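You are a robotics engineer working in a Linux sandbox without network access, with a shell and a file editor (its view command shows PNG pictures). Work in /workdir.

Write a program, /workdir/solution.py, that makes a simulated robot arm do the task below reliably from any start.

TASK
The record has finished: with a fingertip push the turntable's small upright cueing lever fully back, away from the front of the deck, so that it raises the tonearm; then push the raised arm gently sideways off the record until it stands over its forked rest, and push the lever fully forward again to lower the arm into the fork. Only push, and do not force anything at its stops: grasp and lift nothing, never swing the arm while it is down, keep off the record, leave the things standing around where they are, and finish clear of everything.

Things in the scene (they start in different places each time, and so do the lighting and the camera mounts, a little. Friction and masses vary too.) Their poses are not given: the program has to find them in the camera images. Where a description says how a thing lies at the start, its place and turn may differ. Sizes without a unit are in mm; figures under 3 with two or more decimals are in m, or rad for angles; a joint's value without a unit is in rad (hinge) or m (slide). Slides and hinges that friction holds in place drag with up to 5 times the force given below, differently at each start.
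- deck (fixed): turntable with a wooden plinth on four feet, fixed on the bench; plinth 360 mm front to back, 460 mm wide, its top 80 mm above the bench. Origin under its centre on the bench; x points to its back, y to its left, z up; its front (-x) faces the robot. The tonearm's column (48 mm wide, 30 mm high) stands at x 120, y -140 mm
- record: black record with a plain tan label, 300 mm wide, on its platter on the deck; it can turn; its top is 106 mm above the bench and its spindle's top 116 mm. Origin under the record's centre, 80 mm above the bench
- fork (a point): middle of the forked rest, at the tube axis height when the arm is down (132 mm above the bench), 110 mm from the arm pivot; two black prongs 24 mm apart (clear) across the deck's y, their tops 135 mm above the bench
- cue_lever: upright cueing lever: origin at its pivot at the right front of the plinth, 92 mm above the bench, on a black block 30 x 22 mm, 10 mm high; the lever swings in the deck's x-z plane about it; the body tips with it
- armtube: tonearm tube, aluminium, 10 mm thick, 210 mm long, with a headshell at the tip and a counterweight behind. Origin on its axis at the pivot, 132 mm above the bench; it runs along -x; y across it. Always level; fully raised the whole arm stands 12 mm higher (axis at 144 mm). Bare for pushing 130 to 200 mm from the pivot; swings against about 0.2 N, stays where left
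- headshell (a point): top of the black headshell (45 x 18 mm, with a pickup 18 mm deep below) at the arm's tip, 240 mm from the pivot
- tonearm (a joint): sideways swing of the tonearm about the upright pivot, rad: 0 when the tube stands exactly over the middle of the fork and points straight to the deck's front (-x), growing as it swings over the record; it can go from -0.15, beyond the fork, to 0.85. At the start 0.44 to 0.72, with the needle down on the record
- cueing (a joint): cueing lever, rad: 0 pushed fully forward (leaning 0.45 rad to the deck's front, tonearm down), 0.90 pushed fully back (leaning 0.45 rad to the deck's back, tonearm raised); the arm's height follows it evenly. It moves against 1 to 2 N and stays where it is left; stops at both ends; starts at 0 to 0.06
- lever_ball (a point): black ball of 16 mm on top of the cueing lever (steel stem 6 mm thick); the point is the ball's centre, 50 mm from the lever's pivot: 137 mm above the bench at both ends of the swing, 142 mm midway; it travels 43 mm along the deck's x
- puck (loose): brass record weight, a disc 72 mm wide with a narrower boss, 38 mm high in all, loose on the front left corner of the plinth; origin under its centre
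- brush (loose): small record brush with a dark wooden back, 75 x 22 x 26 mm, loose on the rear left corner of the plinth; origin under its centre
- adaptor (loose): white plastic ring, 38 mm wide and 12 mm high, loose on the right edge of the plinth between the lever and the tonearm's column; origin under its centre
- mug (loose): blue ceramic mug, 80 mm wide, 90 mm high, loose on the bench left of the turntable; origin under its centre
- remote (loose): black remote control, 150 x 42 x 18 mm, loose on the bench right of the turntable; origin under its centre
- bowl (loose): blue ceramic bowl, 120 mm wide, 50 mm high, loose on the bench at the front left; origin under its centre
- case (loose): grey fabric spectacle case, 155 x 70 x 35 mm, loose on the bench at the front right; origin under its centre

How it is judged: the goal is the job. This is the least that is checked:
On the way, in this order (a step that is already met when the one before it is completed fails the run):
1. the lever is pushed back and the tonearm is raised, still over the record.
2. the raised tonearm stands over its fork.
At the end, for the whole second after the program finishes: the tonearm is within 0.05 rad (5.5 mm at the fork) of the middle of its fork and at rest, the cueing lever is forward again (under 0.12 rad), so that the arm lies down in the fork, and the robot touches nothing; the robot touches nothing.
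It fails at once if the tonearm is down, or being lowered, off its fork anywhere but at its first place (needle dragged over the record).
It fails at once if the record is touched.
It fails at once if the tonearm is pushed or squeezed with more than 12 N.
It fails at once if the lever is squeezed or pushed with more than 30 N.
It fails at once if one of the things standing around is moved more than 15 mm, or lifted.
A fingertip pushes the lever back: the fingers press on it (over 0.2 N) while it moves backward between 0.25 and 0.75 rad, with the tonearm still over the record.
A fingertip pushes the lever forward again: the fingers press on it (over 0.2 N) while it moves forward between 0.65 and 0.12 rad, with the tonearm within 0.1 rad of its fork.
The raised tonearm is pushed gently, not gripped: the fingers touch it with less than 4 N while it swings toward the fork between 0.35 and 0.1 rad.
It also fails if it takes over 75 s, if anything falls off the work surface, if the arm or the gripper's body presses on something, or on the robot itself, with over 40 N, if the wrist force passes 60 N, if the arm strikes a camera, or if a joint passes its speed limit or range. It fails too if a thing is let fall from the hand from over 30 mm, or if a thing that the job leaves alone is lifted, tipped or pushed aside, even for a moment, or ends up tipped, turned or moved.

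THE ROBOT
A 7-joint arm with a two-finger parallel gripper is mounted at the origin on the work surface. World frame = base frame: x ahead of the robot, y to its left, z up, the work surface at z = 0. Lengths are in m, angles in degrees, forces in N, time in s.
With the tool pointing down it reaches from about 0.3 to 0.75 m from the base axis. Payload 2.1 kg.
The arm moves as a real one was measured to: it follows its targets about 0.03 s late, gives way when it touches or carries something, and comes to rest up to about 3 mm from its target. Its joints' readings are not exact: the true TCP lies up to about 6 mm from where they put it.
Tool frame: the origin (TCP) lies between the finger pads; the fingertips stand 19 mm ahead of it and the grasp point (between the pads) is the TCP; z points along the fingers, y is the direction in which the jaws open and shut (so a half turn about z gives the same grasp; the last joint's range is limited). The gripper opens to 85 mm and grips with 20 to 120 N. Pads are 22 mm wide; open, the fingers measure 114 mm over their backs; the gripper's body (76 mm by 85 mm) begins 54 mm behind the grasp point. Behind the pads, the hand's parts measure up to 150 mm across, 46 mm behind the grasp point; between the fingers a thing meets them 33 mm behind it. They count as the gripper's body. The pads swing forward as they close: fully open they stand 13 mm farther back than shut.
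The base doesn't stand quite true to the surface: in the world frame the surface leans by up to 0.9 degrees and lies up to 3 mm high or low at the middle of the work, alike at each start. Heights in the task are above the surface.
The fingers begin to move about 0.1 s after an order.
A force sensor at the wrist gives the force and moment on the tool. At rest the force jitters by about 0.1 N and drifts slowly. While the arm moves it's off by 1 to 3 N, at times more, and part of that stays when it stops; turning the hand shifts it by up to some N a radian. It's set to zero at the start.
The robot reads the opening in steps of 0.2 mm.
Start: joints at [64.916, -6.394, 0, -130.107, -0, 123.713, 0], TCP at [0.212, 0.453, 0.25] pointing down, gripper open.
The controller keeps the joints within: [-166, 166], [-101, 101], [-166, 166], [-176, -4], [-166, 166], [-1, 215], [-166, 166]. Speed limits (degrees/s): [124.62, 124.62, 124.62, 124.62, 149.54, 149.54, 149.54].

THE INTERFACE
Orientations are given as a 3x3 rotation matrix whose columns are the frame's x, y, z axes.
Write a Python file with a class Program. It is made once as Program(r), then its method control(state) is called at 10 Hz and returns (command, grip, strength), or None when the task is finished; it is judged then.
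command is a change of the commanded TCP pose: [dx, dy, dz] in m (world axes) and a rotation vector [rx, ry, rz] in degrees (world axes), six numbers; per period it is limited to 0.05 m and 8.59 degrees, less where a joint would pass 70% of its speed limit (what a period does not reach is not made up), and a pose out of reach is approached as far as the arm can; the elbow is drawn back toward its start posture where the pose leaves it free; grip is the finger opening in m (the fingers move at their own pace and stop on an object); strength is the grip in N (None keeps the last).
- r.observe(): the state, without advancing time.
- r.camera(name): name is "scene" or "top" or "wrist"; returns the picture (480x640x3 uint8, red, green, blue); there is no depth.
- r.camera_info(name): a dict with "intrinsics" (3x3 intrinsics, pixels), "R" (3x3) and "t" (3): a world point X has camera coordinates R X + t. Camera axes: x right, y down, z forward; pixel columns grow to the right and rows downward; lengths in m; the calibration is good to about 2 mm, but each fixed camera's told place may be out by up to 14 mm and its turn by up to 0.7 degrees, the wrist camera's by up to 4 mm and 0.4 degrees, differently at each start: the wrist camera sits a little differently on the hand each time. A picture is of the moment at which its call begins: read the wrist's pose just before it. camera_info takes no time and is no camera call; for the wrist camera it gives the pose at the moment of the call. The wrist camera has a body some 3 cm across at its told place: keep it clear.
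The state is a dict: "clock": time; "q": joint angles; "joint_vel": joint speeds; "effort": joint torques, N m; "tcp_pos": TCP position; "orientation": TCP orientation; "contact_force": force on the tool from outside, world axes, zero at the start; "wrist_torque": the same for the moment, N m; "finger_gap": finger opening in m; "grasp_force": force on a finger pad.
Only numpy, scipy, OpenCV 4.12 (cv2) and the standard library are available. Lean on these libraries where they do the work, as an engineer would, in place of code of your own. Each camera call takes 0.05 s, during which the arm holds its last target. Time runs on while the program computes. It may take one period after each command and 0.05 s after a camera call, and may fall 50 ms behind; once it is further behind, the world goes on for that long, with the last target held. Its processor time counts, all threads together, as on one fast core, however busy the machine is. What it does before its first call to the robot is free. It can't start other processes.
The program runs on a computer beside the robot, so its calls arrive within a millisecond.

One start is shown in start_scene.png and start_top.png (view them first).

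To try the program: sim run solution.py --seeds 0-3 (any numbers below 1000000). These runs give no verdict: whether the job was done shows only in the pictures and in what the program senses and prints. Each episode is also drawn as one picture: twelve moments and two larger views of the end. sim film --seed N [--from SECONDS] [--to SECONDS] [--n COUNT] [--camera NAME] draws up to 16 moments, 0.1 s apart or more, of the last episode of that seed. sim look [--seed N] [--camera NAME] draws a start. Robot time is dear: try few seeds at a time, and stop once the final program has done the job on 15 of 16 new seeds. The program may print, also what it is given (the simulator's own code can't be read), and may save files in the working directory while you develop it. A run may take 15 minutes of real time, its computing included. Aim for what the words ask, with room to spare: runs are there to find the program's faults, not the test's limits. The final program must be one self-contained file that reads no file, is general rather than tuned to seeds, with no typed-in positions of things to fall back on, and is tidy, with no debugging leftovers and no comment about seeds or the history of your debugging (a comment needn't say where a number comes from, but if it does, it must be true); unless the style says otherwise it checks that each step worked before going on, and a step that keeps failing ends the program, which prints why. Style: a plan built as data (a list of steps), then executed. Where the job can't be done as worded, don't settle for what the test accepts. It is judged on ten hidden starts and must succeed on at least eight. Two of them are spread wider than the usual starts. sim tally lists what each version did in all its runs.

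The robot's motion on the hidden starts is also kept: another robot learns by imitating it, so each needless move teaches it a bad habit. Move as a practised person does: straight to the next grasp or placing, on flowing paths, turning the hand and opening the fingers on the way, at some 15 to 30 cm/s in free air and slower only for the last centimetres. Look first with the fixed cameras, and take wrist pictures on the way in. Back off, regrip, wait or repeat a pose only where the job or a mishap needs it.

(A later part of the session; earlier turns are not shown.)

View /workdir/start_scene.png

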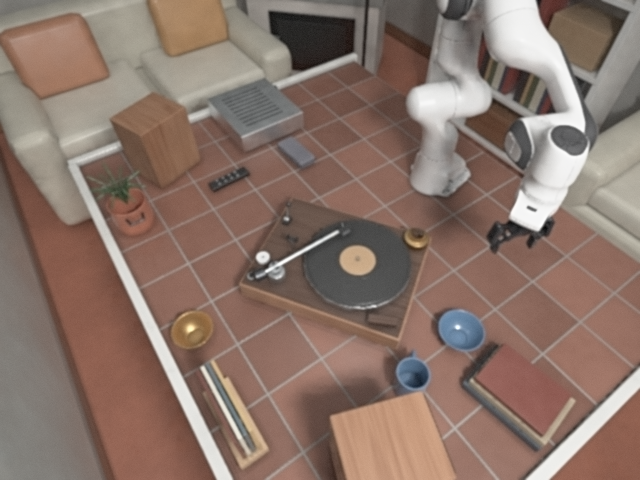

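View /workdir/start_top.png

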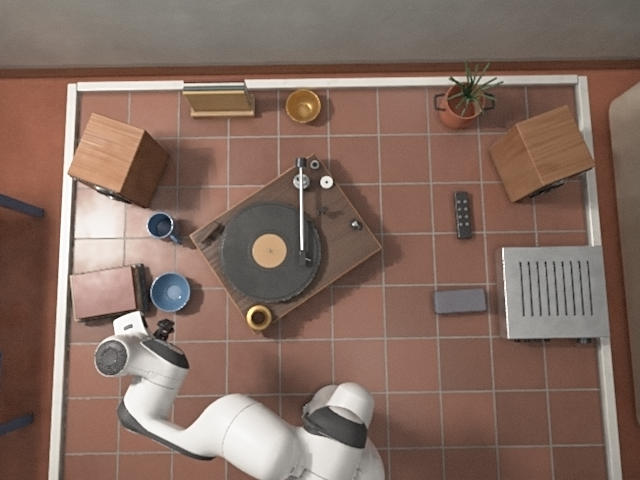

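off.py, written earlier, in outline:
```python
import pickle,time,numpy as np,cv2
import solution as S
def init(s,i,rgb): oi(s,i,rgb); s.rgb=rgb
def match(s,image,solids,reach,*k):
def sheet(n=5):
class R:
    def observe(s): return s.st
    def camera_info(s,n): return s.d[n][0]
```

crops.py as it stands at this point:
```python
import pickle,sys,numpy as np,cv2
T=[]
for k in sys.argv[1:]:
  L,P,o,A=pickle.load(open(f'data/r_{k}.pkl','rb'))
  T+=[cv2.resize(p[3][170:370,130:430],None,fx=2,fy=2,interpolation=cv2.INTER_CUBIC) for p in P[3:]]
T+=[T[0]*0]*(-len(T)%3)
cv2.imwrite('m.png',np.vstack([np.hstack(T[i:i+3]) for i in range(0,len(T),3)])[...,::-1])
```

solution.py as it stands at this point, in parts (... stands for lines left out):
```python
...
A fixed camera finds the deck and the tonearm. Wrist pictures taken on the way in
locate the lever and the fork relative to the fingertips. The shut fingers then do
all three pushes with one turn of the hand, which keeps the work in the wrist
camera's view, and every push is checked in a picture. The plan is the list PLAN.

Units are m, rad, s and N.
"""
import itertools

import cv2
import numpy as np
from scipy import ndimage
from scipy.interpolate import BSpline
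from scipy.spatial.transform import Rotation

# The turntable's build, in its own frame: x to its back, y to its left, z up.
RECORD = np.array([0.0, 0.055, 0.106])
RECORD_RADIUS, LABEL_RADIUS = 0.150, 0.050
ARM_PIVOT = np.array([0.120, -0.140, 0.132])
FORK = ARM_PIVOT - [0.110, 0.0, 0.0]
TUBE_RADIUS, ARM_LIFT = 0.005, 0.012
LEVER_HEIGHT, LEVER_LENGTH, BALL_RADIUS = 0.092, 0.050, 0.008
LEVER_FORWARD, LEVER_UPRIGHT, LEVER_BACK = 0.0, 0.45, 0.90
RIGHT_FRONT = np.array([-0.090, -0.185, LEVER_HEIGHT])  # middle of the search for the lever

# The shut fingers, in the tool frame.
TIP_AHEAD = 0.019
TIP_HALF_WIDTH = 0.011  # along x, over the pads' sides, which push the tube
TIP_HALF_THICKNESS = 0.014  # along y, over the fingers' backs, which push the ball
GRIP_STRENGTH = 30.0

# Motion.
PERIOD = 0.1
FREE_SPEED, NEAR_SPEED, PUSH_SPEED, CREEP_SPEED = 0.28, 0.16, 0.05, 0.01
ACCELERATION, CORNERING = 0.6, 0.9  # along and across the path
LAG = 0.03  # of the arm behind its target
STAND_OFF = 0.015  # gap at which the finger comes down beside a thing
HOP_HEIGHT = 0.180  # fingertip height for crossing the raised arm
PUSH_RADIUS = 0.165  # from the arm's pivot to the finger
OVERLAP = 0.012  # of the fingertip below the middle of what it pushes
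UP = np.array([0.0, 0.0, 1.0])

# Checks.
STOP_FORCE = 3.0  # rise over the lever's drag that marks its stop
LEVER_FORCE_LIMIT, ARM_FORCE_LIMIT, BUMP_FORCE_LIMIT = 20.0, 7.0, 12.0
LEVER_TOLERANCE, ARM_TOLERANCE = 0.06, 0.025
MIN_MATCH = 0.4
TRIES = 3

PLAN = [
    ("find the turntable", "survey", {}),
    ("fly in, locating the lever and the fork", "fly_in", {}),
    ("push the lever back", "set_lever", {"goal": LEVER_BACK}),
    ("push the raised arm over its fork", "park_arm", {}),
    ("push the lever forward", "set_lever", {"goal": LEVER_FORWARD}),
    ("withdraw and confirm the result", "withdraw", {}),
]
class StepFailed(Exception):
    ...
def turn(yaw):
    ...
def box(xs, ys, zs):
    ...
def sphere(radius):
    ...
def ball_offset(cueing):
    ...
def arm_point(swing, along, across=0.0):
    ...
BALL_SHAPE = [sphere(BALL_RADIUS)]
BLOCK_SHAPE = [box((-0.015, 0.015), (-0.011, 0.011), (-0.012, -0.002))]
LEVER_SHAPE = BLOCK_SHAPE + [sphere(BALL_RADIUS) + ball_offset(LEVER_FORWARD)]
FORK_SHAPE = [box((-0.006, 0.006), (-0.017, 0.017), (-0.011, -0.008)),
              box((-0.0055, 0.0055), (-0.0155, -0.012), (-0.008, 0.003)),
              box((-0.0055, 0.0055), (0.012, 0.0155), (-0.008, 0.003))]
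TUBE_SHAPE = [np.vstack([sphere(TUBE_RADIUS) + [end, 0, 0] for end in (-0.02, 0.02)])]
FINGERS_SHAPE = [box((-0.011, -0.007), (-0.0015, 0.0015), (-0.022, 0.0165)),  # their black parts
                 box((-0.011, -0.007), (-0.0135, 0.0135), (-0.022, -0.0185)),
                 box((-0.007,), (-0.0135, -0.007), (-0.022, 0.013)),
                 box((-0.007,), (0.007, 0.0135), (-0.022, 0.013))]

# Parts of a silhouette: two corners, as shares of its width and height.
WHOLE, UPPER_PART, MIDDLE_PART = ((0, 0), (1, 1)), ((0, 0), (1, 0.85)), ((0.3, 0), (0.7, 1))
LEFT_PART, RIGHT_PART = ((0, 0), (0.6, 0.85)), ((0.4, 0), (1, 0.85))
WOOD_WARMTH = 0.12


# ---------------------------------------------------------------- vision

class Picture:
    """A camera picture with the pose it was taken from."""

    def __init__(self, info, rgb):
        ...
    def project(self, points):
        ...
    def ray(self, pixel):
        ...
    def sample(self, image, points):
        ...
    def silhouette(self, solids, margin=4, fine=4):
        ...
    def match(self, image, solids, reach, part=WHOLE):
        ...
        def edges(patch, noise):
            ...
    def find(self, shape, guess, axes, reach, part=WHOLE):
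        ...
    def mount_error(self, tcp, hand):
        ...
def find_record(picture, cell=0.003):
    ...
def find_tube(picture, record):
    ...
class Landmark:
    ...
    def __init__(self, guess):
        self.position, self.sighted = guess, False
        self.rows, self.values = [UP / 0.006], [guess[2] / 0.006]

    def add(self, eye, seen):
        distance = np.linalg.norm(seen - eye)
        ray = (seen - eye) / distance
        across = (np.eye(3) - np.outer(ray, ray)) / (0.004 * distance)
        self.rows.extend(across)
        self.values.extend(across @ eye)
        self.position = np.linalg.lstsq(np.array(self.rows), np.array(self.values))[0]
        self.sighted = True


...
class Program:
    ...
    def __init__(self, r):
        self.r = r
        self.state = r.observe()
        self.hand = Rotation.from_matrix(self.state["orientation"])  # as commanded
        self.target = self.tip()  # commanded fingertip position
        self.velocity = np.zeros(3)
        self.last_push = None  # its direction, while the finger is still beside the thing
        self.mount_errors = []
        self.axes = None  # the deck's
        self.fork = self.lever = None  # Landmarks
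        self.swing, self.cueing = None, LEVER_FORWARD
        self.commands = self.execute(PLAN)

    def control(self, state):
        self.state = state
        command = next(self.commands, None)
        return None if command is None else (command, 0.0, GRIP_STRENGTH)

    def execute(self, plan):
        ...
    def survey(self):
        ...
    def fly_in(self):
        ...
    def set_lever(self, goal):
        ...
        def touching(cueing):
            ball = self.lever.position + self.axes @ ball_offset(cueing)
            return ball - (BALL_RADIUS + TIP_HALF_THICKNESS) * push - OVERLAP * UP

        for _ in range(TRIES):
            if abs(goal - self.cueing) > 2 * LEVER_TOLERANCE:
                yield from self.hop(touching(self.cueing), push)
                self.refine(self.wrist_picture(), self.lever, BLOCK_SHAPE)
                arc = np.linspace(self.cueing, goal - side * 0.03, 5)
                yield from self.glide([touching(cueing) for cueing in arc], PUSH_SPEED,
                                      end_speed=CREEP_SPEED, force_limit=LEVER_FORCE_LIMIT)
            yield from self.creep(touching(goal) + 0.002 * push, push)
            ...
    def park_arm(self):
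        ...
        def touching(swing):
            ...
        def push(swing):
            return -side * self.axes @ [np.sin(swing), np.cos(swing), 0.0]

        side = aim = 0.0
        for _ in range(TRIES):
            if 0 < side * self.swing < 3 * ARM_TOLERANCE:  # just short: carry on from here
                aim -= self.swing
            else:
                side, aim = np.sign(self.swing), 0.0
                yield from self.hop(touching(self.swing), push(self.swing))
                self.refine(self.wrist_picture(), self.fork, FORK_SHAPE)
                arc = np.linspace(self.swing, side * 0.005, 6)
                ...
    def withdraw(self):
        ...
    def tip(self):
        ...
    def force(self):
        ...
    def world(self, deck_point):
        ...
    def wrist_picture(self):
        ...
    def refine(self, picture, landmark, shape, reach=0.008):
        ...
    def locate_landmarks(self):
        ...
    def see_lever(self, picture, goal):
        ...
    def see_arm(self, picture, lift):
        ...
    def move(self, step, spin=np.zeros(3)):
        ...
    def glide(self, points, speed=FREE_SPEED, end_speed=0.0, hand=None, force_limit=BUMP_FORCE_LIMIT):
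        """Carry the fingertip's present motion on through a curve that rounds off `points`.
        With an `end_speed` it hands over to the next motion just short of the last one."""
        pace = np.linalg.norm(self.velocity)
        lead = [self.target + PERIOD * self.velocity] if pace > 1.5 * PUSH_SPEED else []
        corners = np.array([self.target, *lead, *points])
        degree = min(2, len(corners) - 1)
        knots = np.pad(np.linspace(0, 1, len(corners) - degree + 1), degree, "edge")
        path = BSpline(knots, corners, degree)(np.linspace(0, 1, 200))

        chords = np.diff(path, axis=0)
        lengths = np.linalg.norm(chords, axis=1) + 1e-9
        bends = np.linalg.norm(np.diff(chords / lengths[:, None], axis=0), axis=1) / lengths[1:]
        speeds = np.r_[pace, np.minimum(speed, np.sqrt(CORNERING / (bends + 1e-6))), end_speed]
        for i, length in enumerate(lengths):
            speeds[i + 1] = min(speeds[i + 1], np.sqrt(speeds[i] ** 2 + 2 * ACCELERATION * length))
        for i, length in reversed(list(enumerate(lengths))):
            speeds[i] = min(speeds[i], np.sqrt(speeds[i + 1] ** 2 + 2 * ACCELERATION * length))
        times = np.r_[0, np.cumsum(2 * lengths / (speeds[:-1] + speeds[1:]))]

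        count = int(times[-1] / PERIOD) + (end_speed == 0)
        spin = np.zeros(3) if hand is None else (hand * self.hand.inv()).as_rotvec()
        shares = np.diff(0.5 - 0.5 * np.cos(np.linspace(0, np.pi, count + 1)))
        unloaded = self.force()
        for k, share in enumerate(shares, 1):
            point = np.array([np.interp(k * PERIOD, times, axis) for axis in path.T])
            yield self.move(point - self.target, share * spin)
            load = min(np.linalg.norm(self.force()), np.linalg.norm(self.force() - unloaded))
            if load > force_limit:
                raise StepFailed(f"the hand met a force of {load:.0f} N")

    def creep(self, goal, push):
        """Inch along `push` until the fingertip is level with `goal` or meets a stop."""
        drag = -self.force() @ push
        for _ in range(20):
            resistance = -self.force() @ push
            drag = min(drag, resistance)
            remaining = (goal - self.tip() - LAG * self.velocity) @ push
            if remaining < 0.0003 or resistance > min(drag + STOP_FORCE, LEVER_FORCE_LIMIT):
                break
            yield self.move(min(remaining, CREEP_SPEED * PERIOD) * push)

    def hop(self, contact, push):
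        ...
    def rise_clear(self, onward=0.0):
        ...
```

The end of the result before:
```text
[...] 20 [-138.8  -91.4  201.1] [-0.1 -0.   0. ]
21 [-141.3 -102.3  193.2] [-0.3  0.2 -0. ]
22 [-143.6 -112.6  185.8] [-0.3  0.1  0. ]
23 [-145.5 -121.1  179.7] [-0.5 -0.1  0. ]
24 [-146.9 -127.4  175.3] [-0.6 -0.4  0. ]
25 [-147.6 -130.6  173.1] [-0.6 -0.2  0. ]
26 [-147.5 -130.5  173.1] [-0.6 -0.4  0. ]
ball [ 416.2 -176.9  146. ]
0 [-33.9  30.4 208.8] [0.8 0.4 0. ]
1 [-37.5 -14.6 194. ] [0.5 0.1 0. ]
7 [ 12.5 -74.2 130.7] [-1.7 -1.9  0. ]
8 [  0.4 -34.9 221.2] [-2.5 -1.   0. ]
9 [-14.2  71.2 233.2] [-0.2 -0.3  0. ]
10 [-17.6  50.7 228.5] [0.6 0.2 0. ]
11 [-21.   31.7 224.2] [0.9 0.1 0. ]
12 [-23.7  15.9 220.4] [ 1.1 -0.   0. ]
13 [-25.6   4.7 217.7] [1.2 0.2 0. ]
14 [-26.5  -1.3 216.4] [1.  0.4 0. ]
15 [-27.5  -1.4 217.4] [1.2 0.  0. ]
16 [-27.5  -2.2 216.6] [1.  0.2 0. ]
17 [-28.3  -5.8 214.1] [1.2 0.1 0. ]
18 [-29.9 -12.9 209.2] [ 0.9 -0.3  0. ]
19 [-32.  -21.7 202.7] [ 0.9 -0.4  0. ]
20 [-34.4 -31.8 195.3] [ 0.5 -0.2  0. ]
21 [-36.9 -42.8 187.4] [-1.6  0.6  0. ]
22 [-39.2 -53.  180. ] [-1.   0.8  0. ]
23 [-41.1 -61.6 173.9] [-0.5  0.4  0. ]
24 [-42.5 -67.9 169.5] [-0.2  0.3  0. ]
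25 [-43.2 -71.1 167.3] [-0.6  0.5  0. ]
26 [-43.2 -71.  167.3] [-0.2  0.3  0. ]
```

```bash
cd /workdir; python3 - <<'E'
s=open('solution.py').read()
def rep(a,b):
    global s
    assert a in s,a
    s=s.replace(a,b)
rep("[UP / 0.006], [guess[2] / 0.006]","[UP / GUESS_ERROR], [guess[2] / GUESS_ERROR]")
rep("(0.004 * distance)","(RAY_ERROR * distance)")
rep("WOOD_WARMTH = 0.12\n","WOOD_WARMTH = 0.12\nGUESS_ERROR, RAY_ERROR = 0.010, 0.002  # of a landmark's first height; of a line of sight\n")
rep("TIP_HALF_THICKNESS = 0.014","TIP_HALF_THICKNESS = 0.0125")
rep("            return ball - (BALL_RADIUS + TIP_HALF_THICKNESS) * push - OVERLAP * UP","            rolled = BALL_RADIUS * side * (cueing - LEVER_UPRIGHT)  # so the finger does not rub\n            return ball - (BALL_RADIUS + TIP_HALF_THICKNESS) * push + (rolled - OVERLAP) * UP")
rep("OVERLAP = 0.012","OVERLAP = 0.0125")
rep("touching(goal) + 0.002 * push","touching(goal) + 0.004 * push")
rep("goal - side * 0.03, 5","goal - side * 0.01, 5")
rep("side * 0.005, 6","0.0, 6")
rep('''`points`.
        With an `end_speed` it hands over to the next motion just short of the last one."""''','''`points`
        and reaches the last of them at `end_speed`, turning to `hand` on the way."""''')
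rep("int(times[-1] / PERIOD) + (end_speed == 0)","max(1, round(times[-1] / PERIOD))")
rep("np.interp(k * PERIOD,","np.interp(times[-1] * k / count,")
rep("import itertools\n","import itertools\nfrom collections import deque\n")
rep("        self.mount_errors = []\n","        self.recent_forces = deque(maxlen=4)\n        self.mount_errors = []\n")
rep("        self.state = state\n","        self.state = state\n        self.recent_forces.append(self.force())\n")
rep("drag = -self.force() @ push","drag = -np.median(np.array(self.recent_forces) @ push)")
rep("            drag = min(drag, resistance)\n","")
rep("STOP_FORCE = 3.0","STOP_FORCE = 2.5")
open('solution.py','w').write(s)
E
rm pics/look*; for s in $(seq 8 37); do echo $s $(sim look --seed $s --camera top); done > looks.txt; python3 -c "
import cv2,numpy as np
T=[]
for l in open('looks.txt'):
  s,_,f=l.split();t=cv2.imread(f)[100:370,160:480].copy();cv2.putText(t,s,(5,260),0,.8,(0,255,255),2);T.append(t)
cv2.imwrite('m.png',np.vstack([np.hstack(T[i:i+6]) for i in range(0,30,6)]))"
```

View /workdir/m.png

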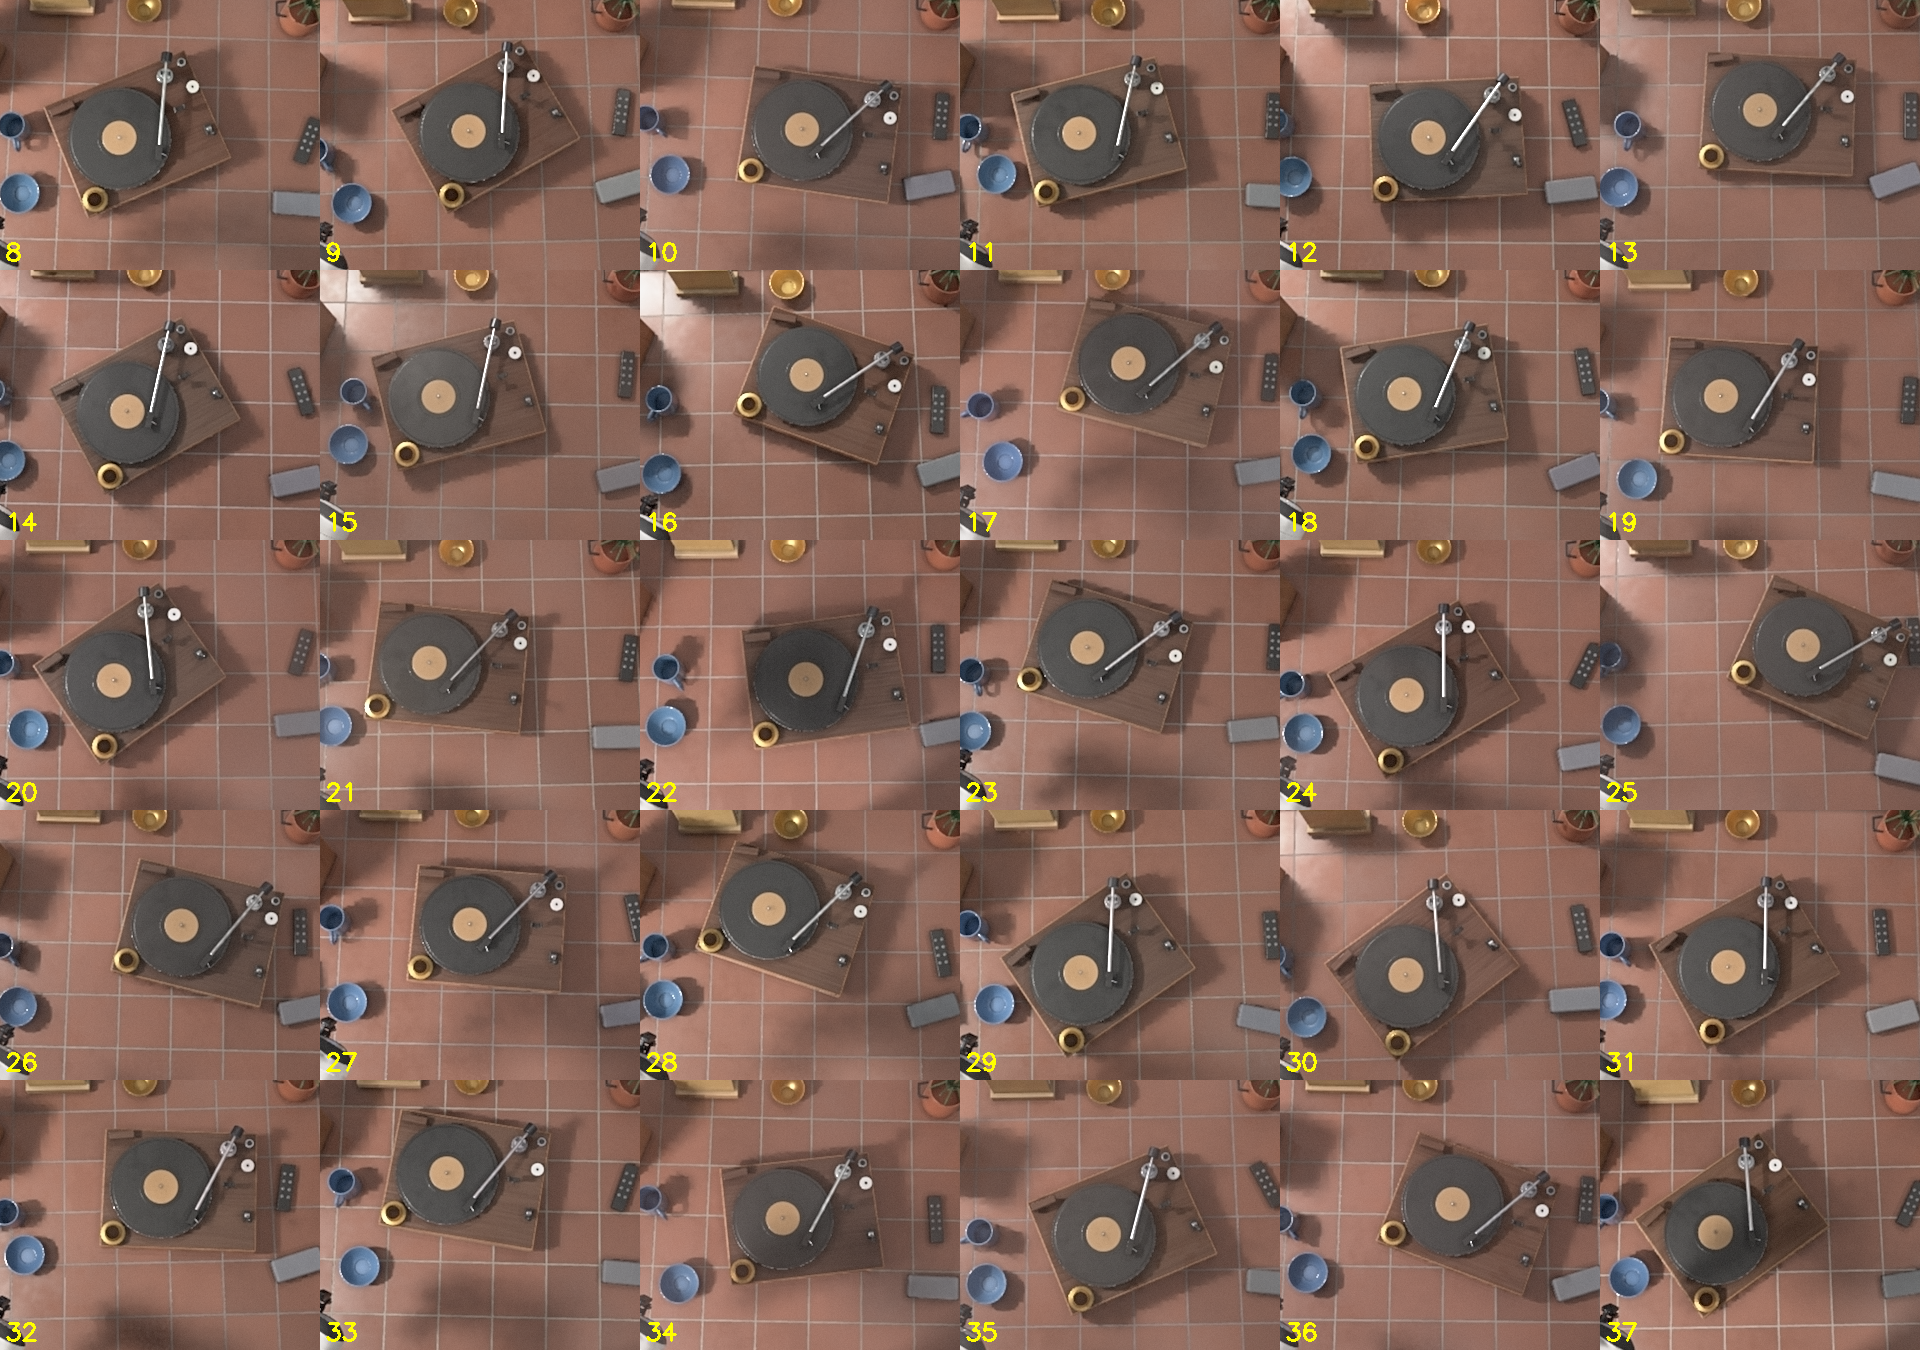

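```bash
cd /workdir; cat solution.py logger.txt > dev.py; sim run dev.py --seeds 22,25,37,4 | tee out.txt; cat > replay.py <<'E'
import re,pickle,numpy as np,cv2
rows=[]
for k in re.findall(r'log (\S+)',open('out.txt').read()):
  L,P,o,A=pickle.load(open(f'data/r_{k}.pkl','rb'))
  T=[P[2][3][40:300,40:420]]+[cv2.resize(P[i][3][170:378,130:434],(380,260)) for i in (4,6,-2,-1) if i<len(P)]
  rows.append(np.hstack(T+[T[0]*0]*(5-len(T))))
cv2.imwrite('m.png',np.vstack(rows)[...,::-1])
E
python3 replay.py
```

View /workdir/m.png

```text
seed 22: ran (13.85 s, 0.05 s of it while the program computed)
  peaks (forces smoothed over 0.04 s; joint_speed as a share of its limit): {'wrist_N': 5.27, 'joint_speed': 0.35}
  printed:
    2.60 lm [ 0.5238 -0.0211 -0.    ] [ -74.8 -205.9   92. ] [array([-0.0015, -0.001 ,  0.0007])] [0.65, 0.68, 0.68, 0.63, 0.75, 0.76]
    2.95 lm [ 0.5206 -0.0221  0.0041] [ -73.8 -204.3   95.8] [array([-0.0015, -0.001 ,  0.0007])] [0.76, 0.67, 0.66, 0.74, 0.75, 0.7]
    3.70 rf [ 0.5206 -0.0221  0.0041] [ -75.4 -204.2   99.4] [0.78, 0.5]
    5.45 rf [ 0.5206 -0.0221  0.0041] [ -74.3 -203.7   97.3] [0.71, 0.51]
    5.45 lever 0.877 [-17.5   1.   -6.8] [-4.8  0.2  2.1] [0.5]
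    7.00 rf [ 0.5209 -0.0231  0.0052] [ -74.5 -202.6   96.2] [0.59, 0.65]
    8.85 arm 0.013 (was 0.46) [ -45.2 -124.3  132. ] [0.62, 0.66]
    10.10 rf [ 0.5209 -0.0231  0.0052] [ -74.2 -202.4   95.1] [0.74, 0.51]
    11.55 rf [ 0.5209 -0.0231  0.0052] [ -74.2 -202.4   95.1] [0.68, 0.56]
    11.55 lever 0.012 [19.9  0.2 -8.6] [ 3.9 -1.6 -0.8] [0.49]
    12.50 arm 0.009 (was 0.01) [ -90.1 -162.1  221.7] [0.69, 0.89]
    12.50 rf [ 0.5209 -0.0231  0.0052] [ -74.2 -202.9   95.8] [0.71]
    12.50 lever 0.005 [ 5.7 40.8 80.8] [-0.4 -0.2  0.3] [0.67]
    Done: tonearm at 0.009 rad, lever at 0.005 rad.
    log 0.05345 yaw 0.10
seed 25: ran (14.55 s, 0.05 s of it while the program computed)
  peaks (forces smoothed over 0.04 s; joint_speed as a share of its limit): {'wrist_N': 5.2, 'joint_speed': 0.28}
  printed:
    2.80 lm [ 0.5735 -0.15    0.    ] [ -79.5 -202.4   92. ] [array([-0.0023, -0.0043,  0.0012])] [0.73, 0.73, 0.69, 0.64, 0.79, 0.77]
    3.15 lm [ 0.5681 -0.1491  0.0072] [ -75.3 -200.7   89.7] [array([-0.0024, -0.0043,  0.0012])] [0.75, 0.69, 0.68, 0.67, 0.69, 0.69]
    3.90 rf [ 0.5681 -0.1491  0.0072] [ -76.  -200.7   92.8] [0.75, 0.54]
    5.25 rf [ 0.5681 -0.1491  0.0072] [ -76.3 -201.3   92.3] [0.69, 0.52]
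    5.25 lever 0.847 [-19.5   0.8  -9.5] [-5.4 -0.9  1.6] [0.65]
    7.00 rf [ 0.566  -0.1491  0.0096] [ -74.4 -200.4   89.9] [0.6, 0.66]
    9.45 arm -0.003 (was 0.65) [ -44.7 -123.7  131.7] [0.58, 0.79]
    10.70 rf [ 0.566  -0.1491  0.0096] [ -75.  -200.7   92. ] [0.74, 0.56]
    12.25 rf [ 0.566  -0.1491  0.0096] [ -75.1 -200.9   91.8] [0.68, 0.57]
    12.25 lever -0.001 [19.4  1.6 -8.1] [ 4.3 -0.1 -0.9] [0.65]
    13.20 arm -0.007 (was -0.00) [ -92.3 -160.2  218.4] [0.72, 0.93]
    13.20 rf [ 0.566  -0.1491  0.0096] [ -75.1 -200.9   91.9] [0.72]
    13.20 lever 0.018 [ 3.8 40.7 81.1] [-0.3  0.4  0.4] [0.69]
    Done: tonearm at -0.007 rad, lever at 0.018 rad.
    log 0.04111 yaw -0.42
seed 37: ran (13.6 s)
  peaks (forces smoothed over 0.04 s; joint_speed as a share of its limit): {'wrist_N': 5.02, 'joint_speed': 0.49}
  printed:
    2.25 lm [0.5162 0.139  0.    ] [ -76.7 -201.6   92. ] [array([-0.0008, -0.0026,  0.0005])] [0.61, 0.74, 0.74, 0.68, 0.8, 0.76]
    2.60 lm [0.515  0.1379 0.002 ] [ -75.7 -201.1   92.7] [array([-0.0008, -0.0026,  0.0005])] [0.67, 0.72, 0.73, 0.75, 0.75, 0.72]
    3.35 rf [0.515  0.1379 0.002 ] [ -76.4 -200.9   93.9] [0.68, 0.54]
    4.80 rf [0.515  0.1379 0.002 ] [ -75.8 -200.8   92.4] [0.61, 0.46]
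    4.80 lever 0.897 [-20.2   0.1  -7.3] [-4.7 -1.1  0.8] [0.67]
    6.45 rf [0.5149 0.1375 0.0026] [ -75.5 -200.6   91.7] [0.52, 0.66]
    8.60 arm 0.008 (was 0.56) [ -44.6 -124.4  131.8] [0.58, 0.82]
    9.85 rf [0.5149 0.1375 0.0026] [ -75.9 -200.9   93. ] [0.66, 0.52]
    11.30 rf [0.5149 0.1375 0.0026] [ -75.8 -201.4   92.2] [0.57, 0.48]
    11.30 lever 0.013 [21.1  0.3 -7.7] [ 4.8 -1.8 -0.6] [0.63]
    12.25 arm 0.002 (was 0.01) [ -91.5 -161.   219.6] [0.63, 0.94]
    12.25 rf [0.5149 0.1375 0.0026] [ -75.8 -201.4   92.2] [0.77]
    12.25 lever 0.004 [ 5.9 40.4 82.3] [-0.4 -0.6  0.1] [0.77]
    Done: tonearm at 0.002 rad, lever at 0.004 rad.
    log 0.06450 yaw 0.61
seed 4: ran (13.25 s)
  peaks (forces smoothed over 0.04 s; joint_speed as a share of its limit): {'wrist_N': 5.72, 'joint_speed': 0.38}
  printed:
    2.35 lm [ 0.5341  0.0692 -0.    ] [ -76.9 -202.8   92. ] [array([ 0.001 , -0.0014, -0.0004])] [0.67, 0.66, 0.65, 0.62, 0.72, 0.75]
    2.70 lm [0.5321 0.0683 0.0028] [ -76.9 -201.5   96.1] [array([ 0.001 , -0.0014, -0.0004])] [0.7, 0.64, 0.63, 0.71, 0.71, 0.66]
    3.45 rf [0.5321 0.0683 0.0028] [ -78.2 -201.4   97.9] [0.69, 0.4]
    5.10 rf [0.5321 0.0683 0.0028] [ -77.  -201.5   94. ] [0.63, 0.44]
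    5.10 lever 0.889 [-19.    0.6  -4.6] [-5.  -0.7  2.1] [0.53]
    6.85 rf [0.5312 0.067  0.0051] [ -75.9 -200.5   91.7] [0.44, 0.65]
    9.60 arm -0.073 (was 0.72) [ -44.9 -123.9  132.1] [0.48, 0.51]
    10.75 rf [0.5312 0.067  0.0051] [ -75.9 -200.5   91.7] [0.69, 0.17]
    Stopped: could not push the raised arm over its fork: the tube is not to be seen near its fork.
    log 0.04692 yaw 0.24
seed 4 drawn, picture: /workdir/pics/film_15_4.png
seed 22 drawn, picture: /workdir/pics/film_15_22.png
seed 25 drawn, picture: /workdir/pics/film_15_25.png
seed 37 drawn, picture: /workdir/pics/film_15_37.png
4 run
```

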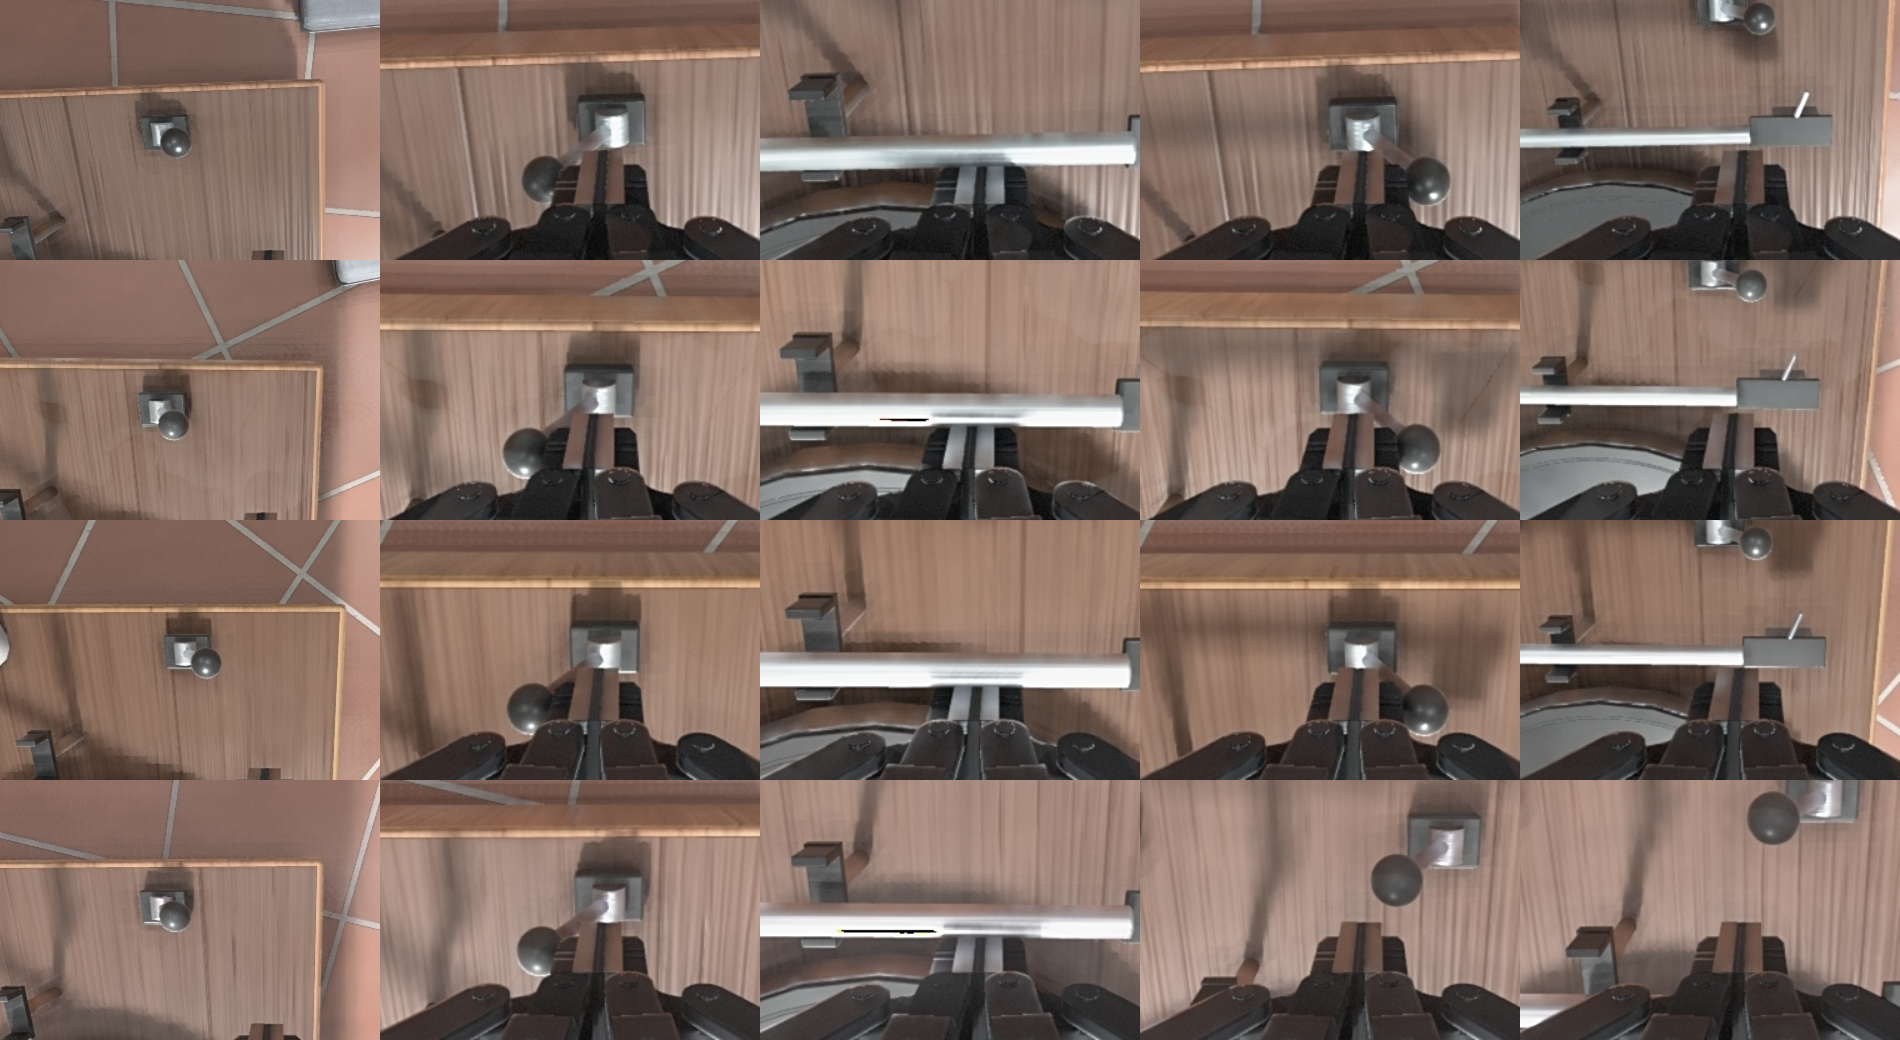

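```bash
cd /workdir; cat > feat.py <<'E'
from off import *
import glob
np.set_printoptions(precision=2)
D=[pickle.load(open(f,'rb')) for f in sorted(glob.glob('data/r_0*.pkl'))]
def pics(P):
    Q=[S.Picture(p[2],p[3]) for p in P[1:]]
    e=np.median([q.mount_error(p[1]['tcp_pos'],p[1]['orientation']) for q,p in zip(Q[:3],P[1:])],0)
    for q,p in zip(Q,P[1:]): q.eye+=p[1]['orientation']@e
    return Q
QQ=[pics(d[1]) for d in D]
w=lambda q,e:(q.red-q.blue)/(q.rgb.sum(2,dtype=np.float32)+e)
for name,f in dict(warm=lambda q:w(q,15),red=lambda q:(q.red-q.blue)/330,e150=lambda q:w(q,200)*1.5,mn=lambda q:np.minimum(w(q,15),(q.red-40)/700),mn2=lambda q:np.minimum(w(q,15),(q.red-30)/500)).items():
  print(name)
  for (L,P,o,A),Q in zip(D,QQ):
    out=[];sc=[]
    for q in Q:q.warmth=f(q)
    for sh,g,I in((S.FORK_SHAPE,o+A@S.FORK,(0,1,4)),(S.BLOCK_SHAPE,o+A@[-.075,-.201,.092],(0,1,2,3,6,7,8))):
      lm=S.Landmark(g);z=[]
      for i in I:
        if i>=len(Q):continue
        s=Q[i].find(sh,g,A,.006);sc.append(om(Q[i],Q[i].warmth/.12,[g+x@A.T for x in sh],10)[1])
        if s is not None: lm.add(Q[i].eye,s)
        z.append((lm.position-g)[2]*1e3)
      out.append(np.array(z[1:]).round(1))
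    an=[]
    for i,c,pt in((3,.9,S.LEFT_PART),(7,0,S.RIGHT_PART),(8,0,S.RIGHT_PART))[:3 if len(Q)>8 else 1]:
      g=lm.position+A@S.ball_offset(c);b=Q[i].find(S.BALL_SHAPE,g,A,.006,pt);sc.append(om(Q[i],Q[i].warmth/.12,[g+S.BALL_SHAPE[0]],10,pt)[1])
      an.append(np.nan if b is None else .45+np.arcsin((b-lm.position)@A[:,0]/.05))
    print(*out,np.array(an),np.array(sc))
print('tube')
for (L,P,o,A),Q in zip(D,QQ):
  for i,lift in((5,.012),(8,0) if len(Q)>8 else (7,.012)):
    q=Q[i];r,g_,b=cv2.split(cv2.morphologyEx(q.rgb,cv2.MORPH_CLOSE,np.ones((9,1))).astype(np.float32));W=((r-b)/(r+g_+b+15)/.12).clip(0,1)
    res=[]
    for im in (W,(220-b)/140,.5*W+.5*((200-b)/120).clip(0,1)):
      for rad in(.092,.135):
        g=o+A@S.arm_point(0,rad)+lift*S.UP;sh,sc=om(q,im,[g+S.TUBE_SHAPE[0]@A.T],26,S.MIDDLE_PART)
        ray=q.ray(q.project(g)+sh);t=q.eye+ray*(g[2]-q.eye[2])/ray[2];res.append('%6.3f (%.2f)'%((t-g)@A[:,1]/rad,sc))
    print(i,*res)
E
python3 feat.py
```

```text
warm
[-0.   1.2] [-2.3 -3.5 -1.1  1.2  1.4  1.6] [0.86 0.02 0.02] [0.76 0.74 0.66 0.72 0.71 0.53 0.5  0.47 0.56 0.71 0.63 0.6  0.68]
[0.  0.8] [-0.5 -1.5 -2.2  0.3  0.1  0.2] [0.85 0.   0.02] [0.71 0.69 0.67 0.77 0.61 0.49 0.51 0.51 0.57 0.72 0.62 0.66 0.69]
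[-0.8  0.6] [ 2.4  3.3 -0.4 -1.3 -1.2] [0.88] [0.63 0.61 0.61 0.74 0.63 0.4  0.45 0.51 0.61 0.54]
[-0.8  0.4] [3.7 5.2 3.3 2.7 2.8 3.3] [0.88 0.01 0.  ] [0.7  0.68 0.65 0.75 0.68 0.54 0.58 0.58 0.59 0.72 0.52 0.5  0.67]
[1.2 0.3] [-0.3  1.2 -0.5  0.9  0.1  0.1] [0.9  0.02 0.  ] [0.74 0.71 0.65 0.74 0.71 0.55 0.47 0.51 0.48 0.78 0.68 0.62 0.77]
red
[-0.9  0.7] [-0.6 -1.9 -2.8 -2.2 -2.2 -2.1] [ 0.89 -0.02  0.01] [0.8  0.79 0.69 0.67 0.68 0.63 0.55 0.58 0.58 0.68 0.75 0.7  0.7 ]
[-0.9 -0.8] [-1.7 -1.7 -3.5 -2.9 -2.9 -2.8] [ 0.89 -0.02  0.01] [0.79 0.76 0.68 0.79 0.64 0.62 0.59 0.64 0.62 0.71 0.79 0.79 0.8 ]
[-1.7 -1. ] [ 0.6 -3.3 -3.1 -2.8 -2.7] [0.91] [0.77 0.77 0.71 0.72 0.65 0.56 0.56 0.59 0.64 0.74]
[-1.5 -0.3] [2.4 0.1 0.1 0.9 0.9 1. ] [ 0.89 -0.01  0.  ] [0.75 0.73 0.74 0.72 0.68 0.64 0.63 0.64 0.56 0.68 0.73 0.71 0.79]
[-0.9 -1.2] [ 0.9  0.5 -0.4  0.  -0.7 -0.6] [ 0.91 -0.01  0.  ] [0.81 0.8  0.67 0.7  0.68 0.66 0.59 0.65 0.56 0.74 0.83 0.76 0.75]
e150
[-0.8  1.1] [-1.5 -2.5 -3.4 -2.9 -2.9 -2.8] [ 0.87 -0.01 -0.  ] [0.78 0.77 0.67 0.71 0.7  0.6  0.51 0.5  0.57 0.7  0.67 0.68 0.71]
[-0.8  0. ] [-0.7 -1.8 -3.6 -2.5 -2.6 -2.5] [ 0.87 -0.    0.01] [0.74 0.73 0.67 0.79 0.64 0.56 0.55 0.58 0.6  0.72 0.68 0.68 0.75]
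[-1.5 -0.1] [ 1.5 -3.4 -3.  -2.7 -2.7] [0.89] [0.69 0.69 0.65 0.75 0.65 0.47 0.52 0.55 0.63 0.63]
[-0.8  0.1] [ 4.  -0.2  0.5  1.3  1.5  1.8] [0.88 0.   0.  ] [0.72 0.71 0.69 0.74 0.68 0.59 0.59 0.61 0.55 0.71 0.61 0.56 0.73]
[-0.2 -0.6] [ 0.9  1.2 -0.1  0.7 -0.1  0.1] [ 0.9  0.  -0. ] [0.78 0.76 0.67 0.73 0.71 0.62 0.54 0.59 0.52 0.77 0.73 0.65 0.77]
mn
[-1.   0.5] [ 3.3 -0.7 -1.5 -1.7 -1.9 -1.7] [ 0.89 -0.    0.02] [0.74 0.71 0.65 0.61 0.62 0.59 0.56 0.65 0.52 0.54 0.75 0.57 0.57]
[-2.3 -1.1] [-0.1 -2.8 -6.  -3.2 -3.3 -3.3] [ 0.89 -0.01  0.01] [0.84 0.8  0.67 0.79 0.63 0.6  0.54 0.64 0.53 0.66 0.66 0.69 0.73]
[-1.7 -1.1] [ 0.5 -2.9 -3.2 -3.3 -3.2] [0.9] [0.84 0.83 0.61 0.76 0.62 0.57 0.53 0.55 0.62 0.63]
[-0.9 -0.5] [3.4 0.3 0.  0.4 0.4 0.6] [ 0.89 -0.    0.  ] [0.74 0.73 0.7  0.68 0.63 0.67 0.66 0.67 0.62 0.59 0.75 0.64 0.76]
[-1.1 -2. ] [ 1.9 -0.1 -0.6  0.3 -0.5 -0.3] [0.91 0.   0.02] [0.78 0.74 0.59 0.6  0.59 0.64 0.52 0.61 0.52 0.54 0.84 0.73 0.71]
mn2
[-0.2  0.8] [-0.5 -1.6 -2.2 -1.5 -1.6 -1.5] [0.87 0.   0.  ] [0.78 0.78 0.67 0.69 0.7  0.66 0.55 0.59 0.62 0.68 0.6  0.65 0.65]
[-2.2 -0.7] [-0.2 -1.6 -2.8 -1.9 -2.1 -1.9] [0.87 0.01 0.02] [0.81 0.79 0.67 0.79 0.65 0.56 0.54 0.64 0.56 0.72 0.64 0.66 0.7 ]
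[-1.6 -0.8] [ 2.2 -2.7 -2.8 -2.9 -2.7] [0.88] [0.76 0.75 0.61 0.76 0.63 0.5  0.53 0.52 0.61 0.51]
[-0.8  0.1] [3.7 0.9 0.4 0.9 0.8 1. ] [ 0.88  0.01 -0.  ] [0.71 0.74 0.66 0.75 0.68 0.71 0.67 0.68 0.65 0.71 0.57 0.58 0.68]
[-1.7 -1.4] [ 1.6  0.  -0.6  0.9  0.1  0.1] [ 0.91  0.01 -0.  ] [0.82 0.79 0.65 0.7  0.66 0.61 0.51 0.6  0.54 0.68 0.7  0.62 0.76]
tube
5  0.005 (0.85)  0.001 (0.76)  0.003 (0.89) -0.002 (0.74)  0.003 (0.89) -0.001 (0.78)
8  0.006 (0.91) -0.004 (0.91)  0.003 (0.78) -0.007 (0.78)  0.003 (0.87) -0.005 (0.87)
5 -0.012 (0.91) -0.004 (0.86) -0.013 (0.85) -0.005 (0.77) -0.012 (0.91) -0.005 (0.85)
8 -0.018 (0.93) -0.005 (0.96) -0.018 (0.74) -0.007 (0.78) -0.018 (0.88) -0.007 (0.90)
5  0.001 (0.82)  0.028 (0.60)  0.001 (0.80)  0.004 (0.68)  0.001 (0.84)  0.029 (0.57)
7 -0.002 (0.70) -0.034 (0.38) -0.002 (0.69)  0.093 (0.07) -0.002 (0.72) -0.034 (0.30)
5  0.021 (0.89)  0.011 (0.63)  0.020 (0.73)  0.008 (0.56)  0.021 (0.84)  0.009 (0.60)
8  0.016 (0.95)  0.007 (0.88)  0.011 (0.74) -0.000 (0.64)  0.013 (0.91)  0.004 (0.77)
5  0.008 (0.84)  0.008 (0.80)  0.008 (0.82)  0.007 (0.72)  0.008 (0.86)  0.007 (0.78)
8 -0.003 (0.93)  0.003 (0.91) -0.005 (0.77) -0.002 (0.67) -0.003 (0.89)  0.002 (0.83)
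```

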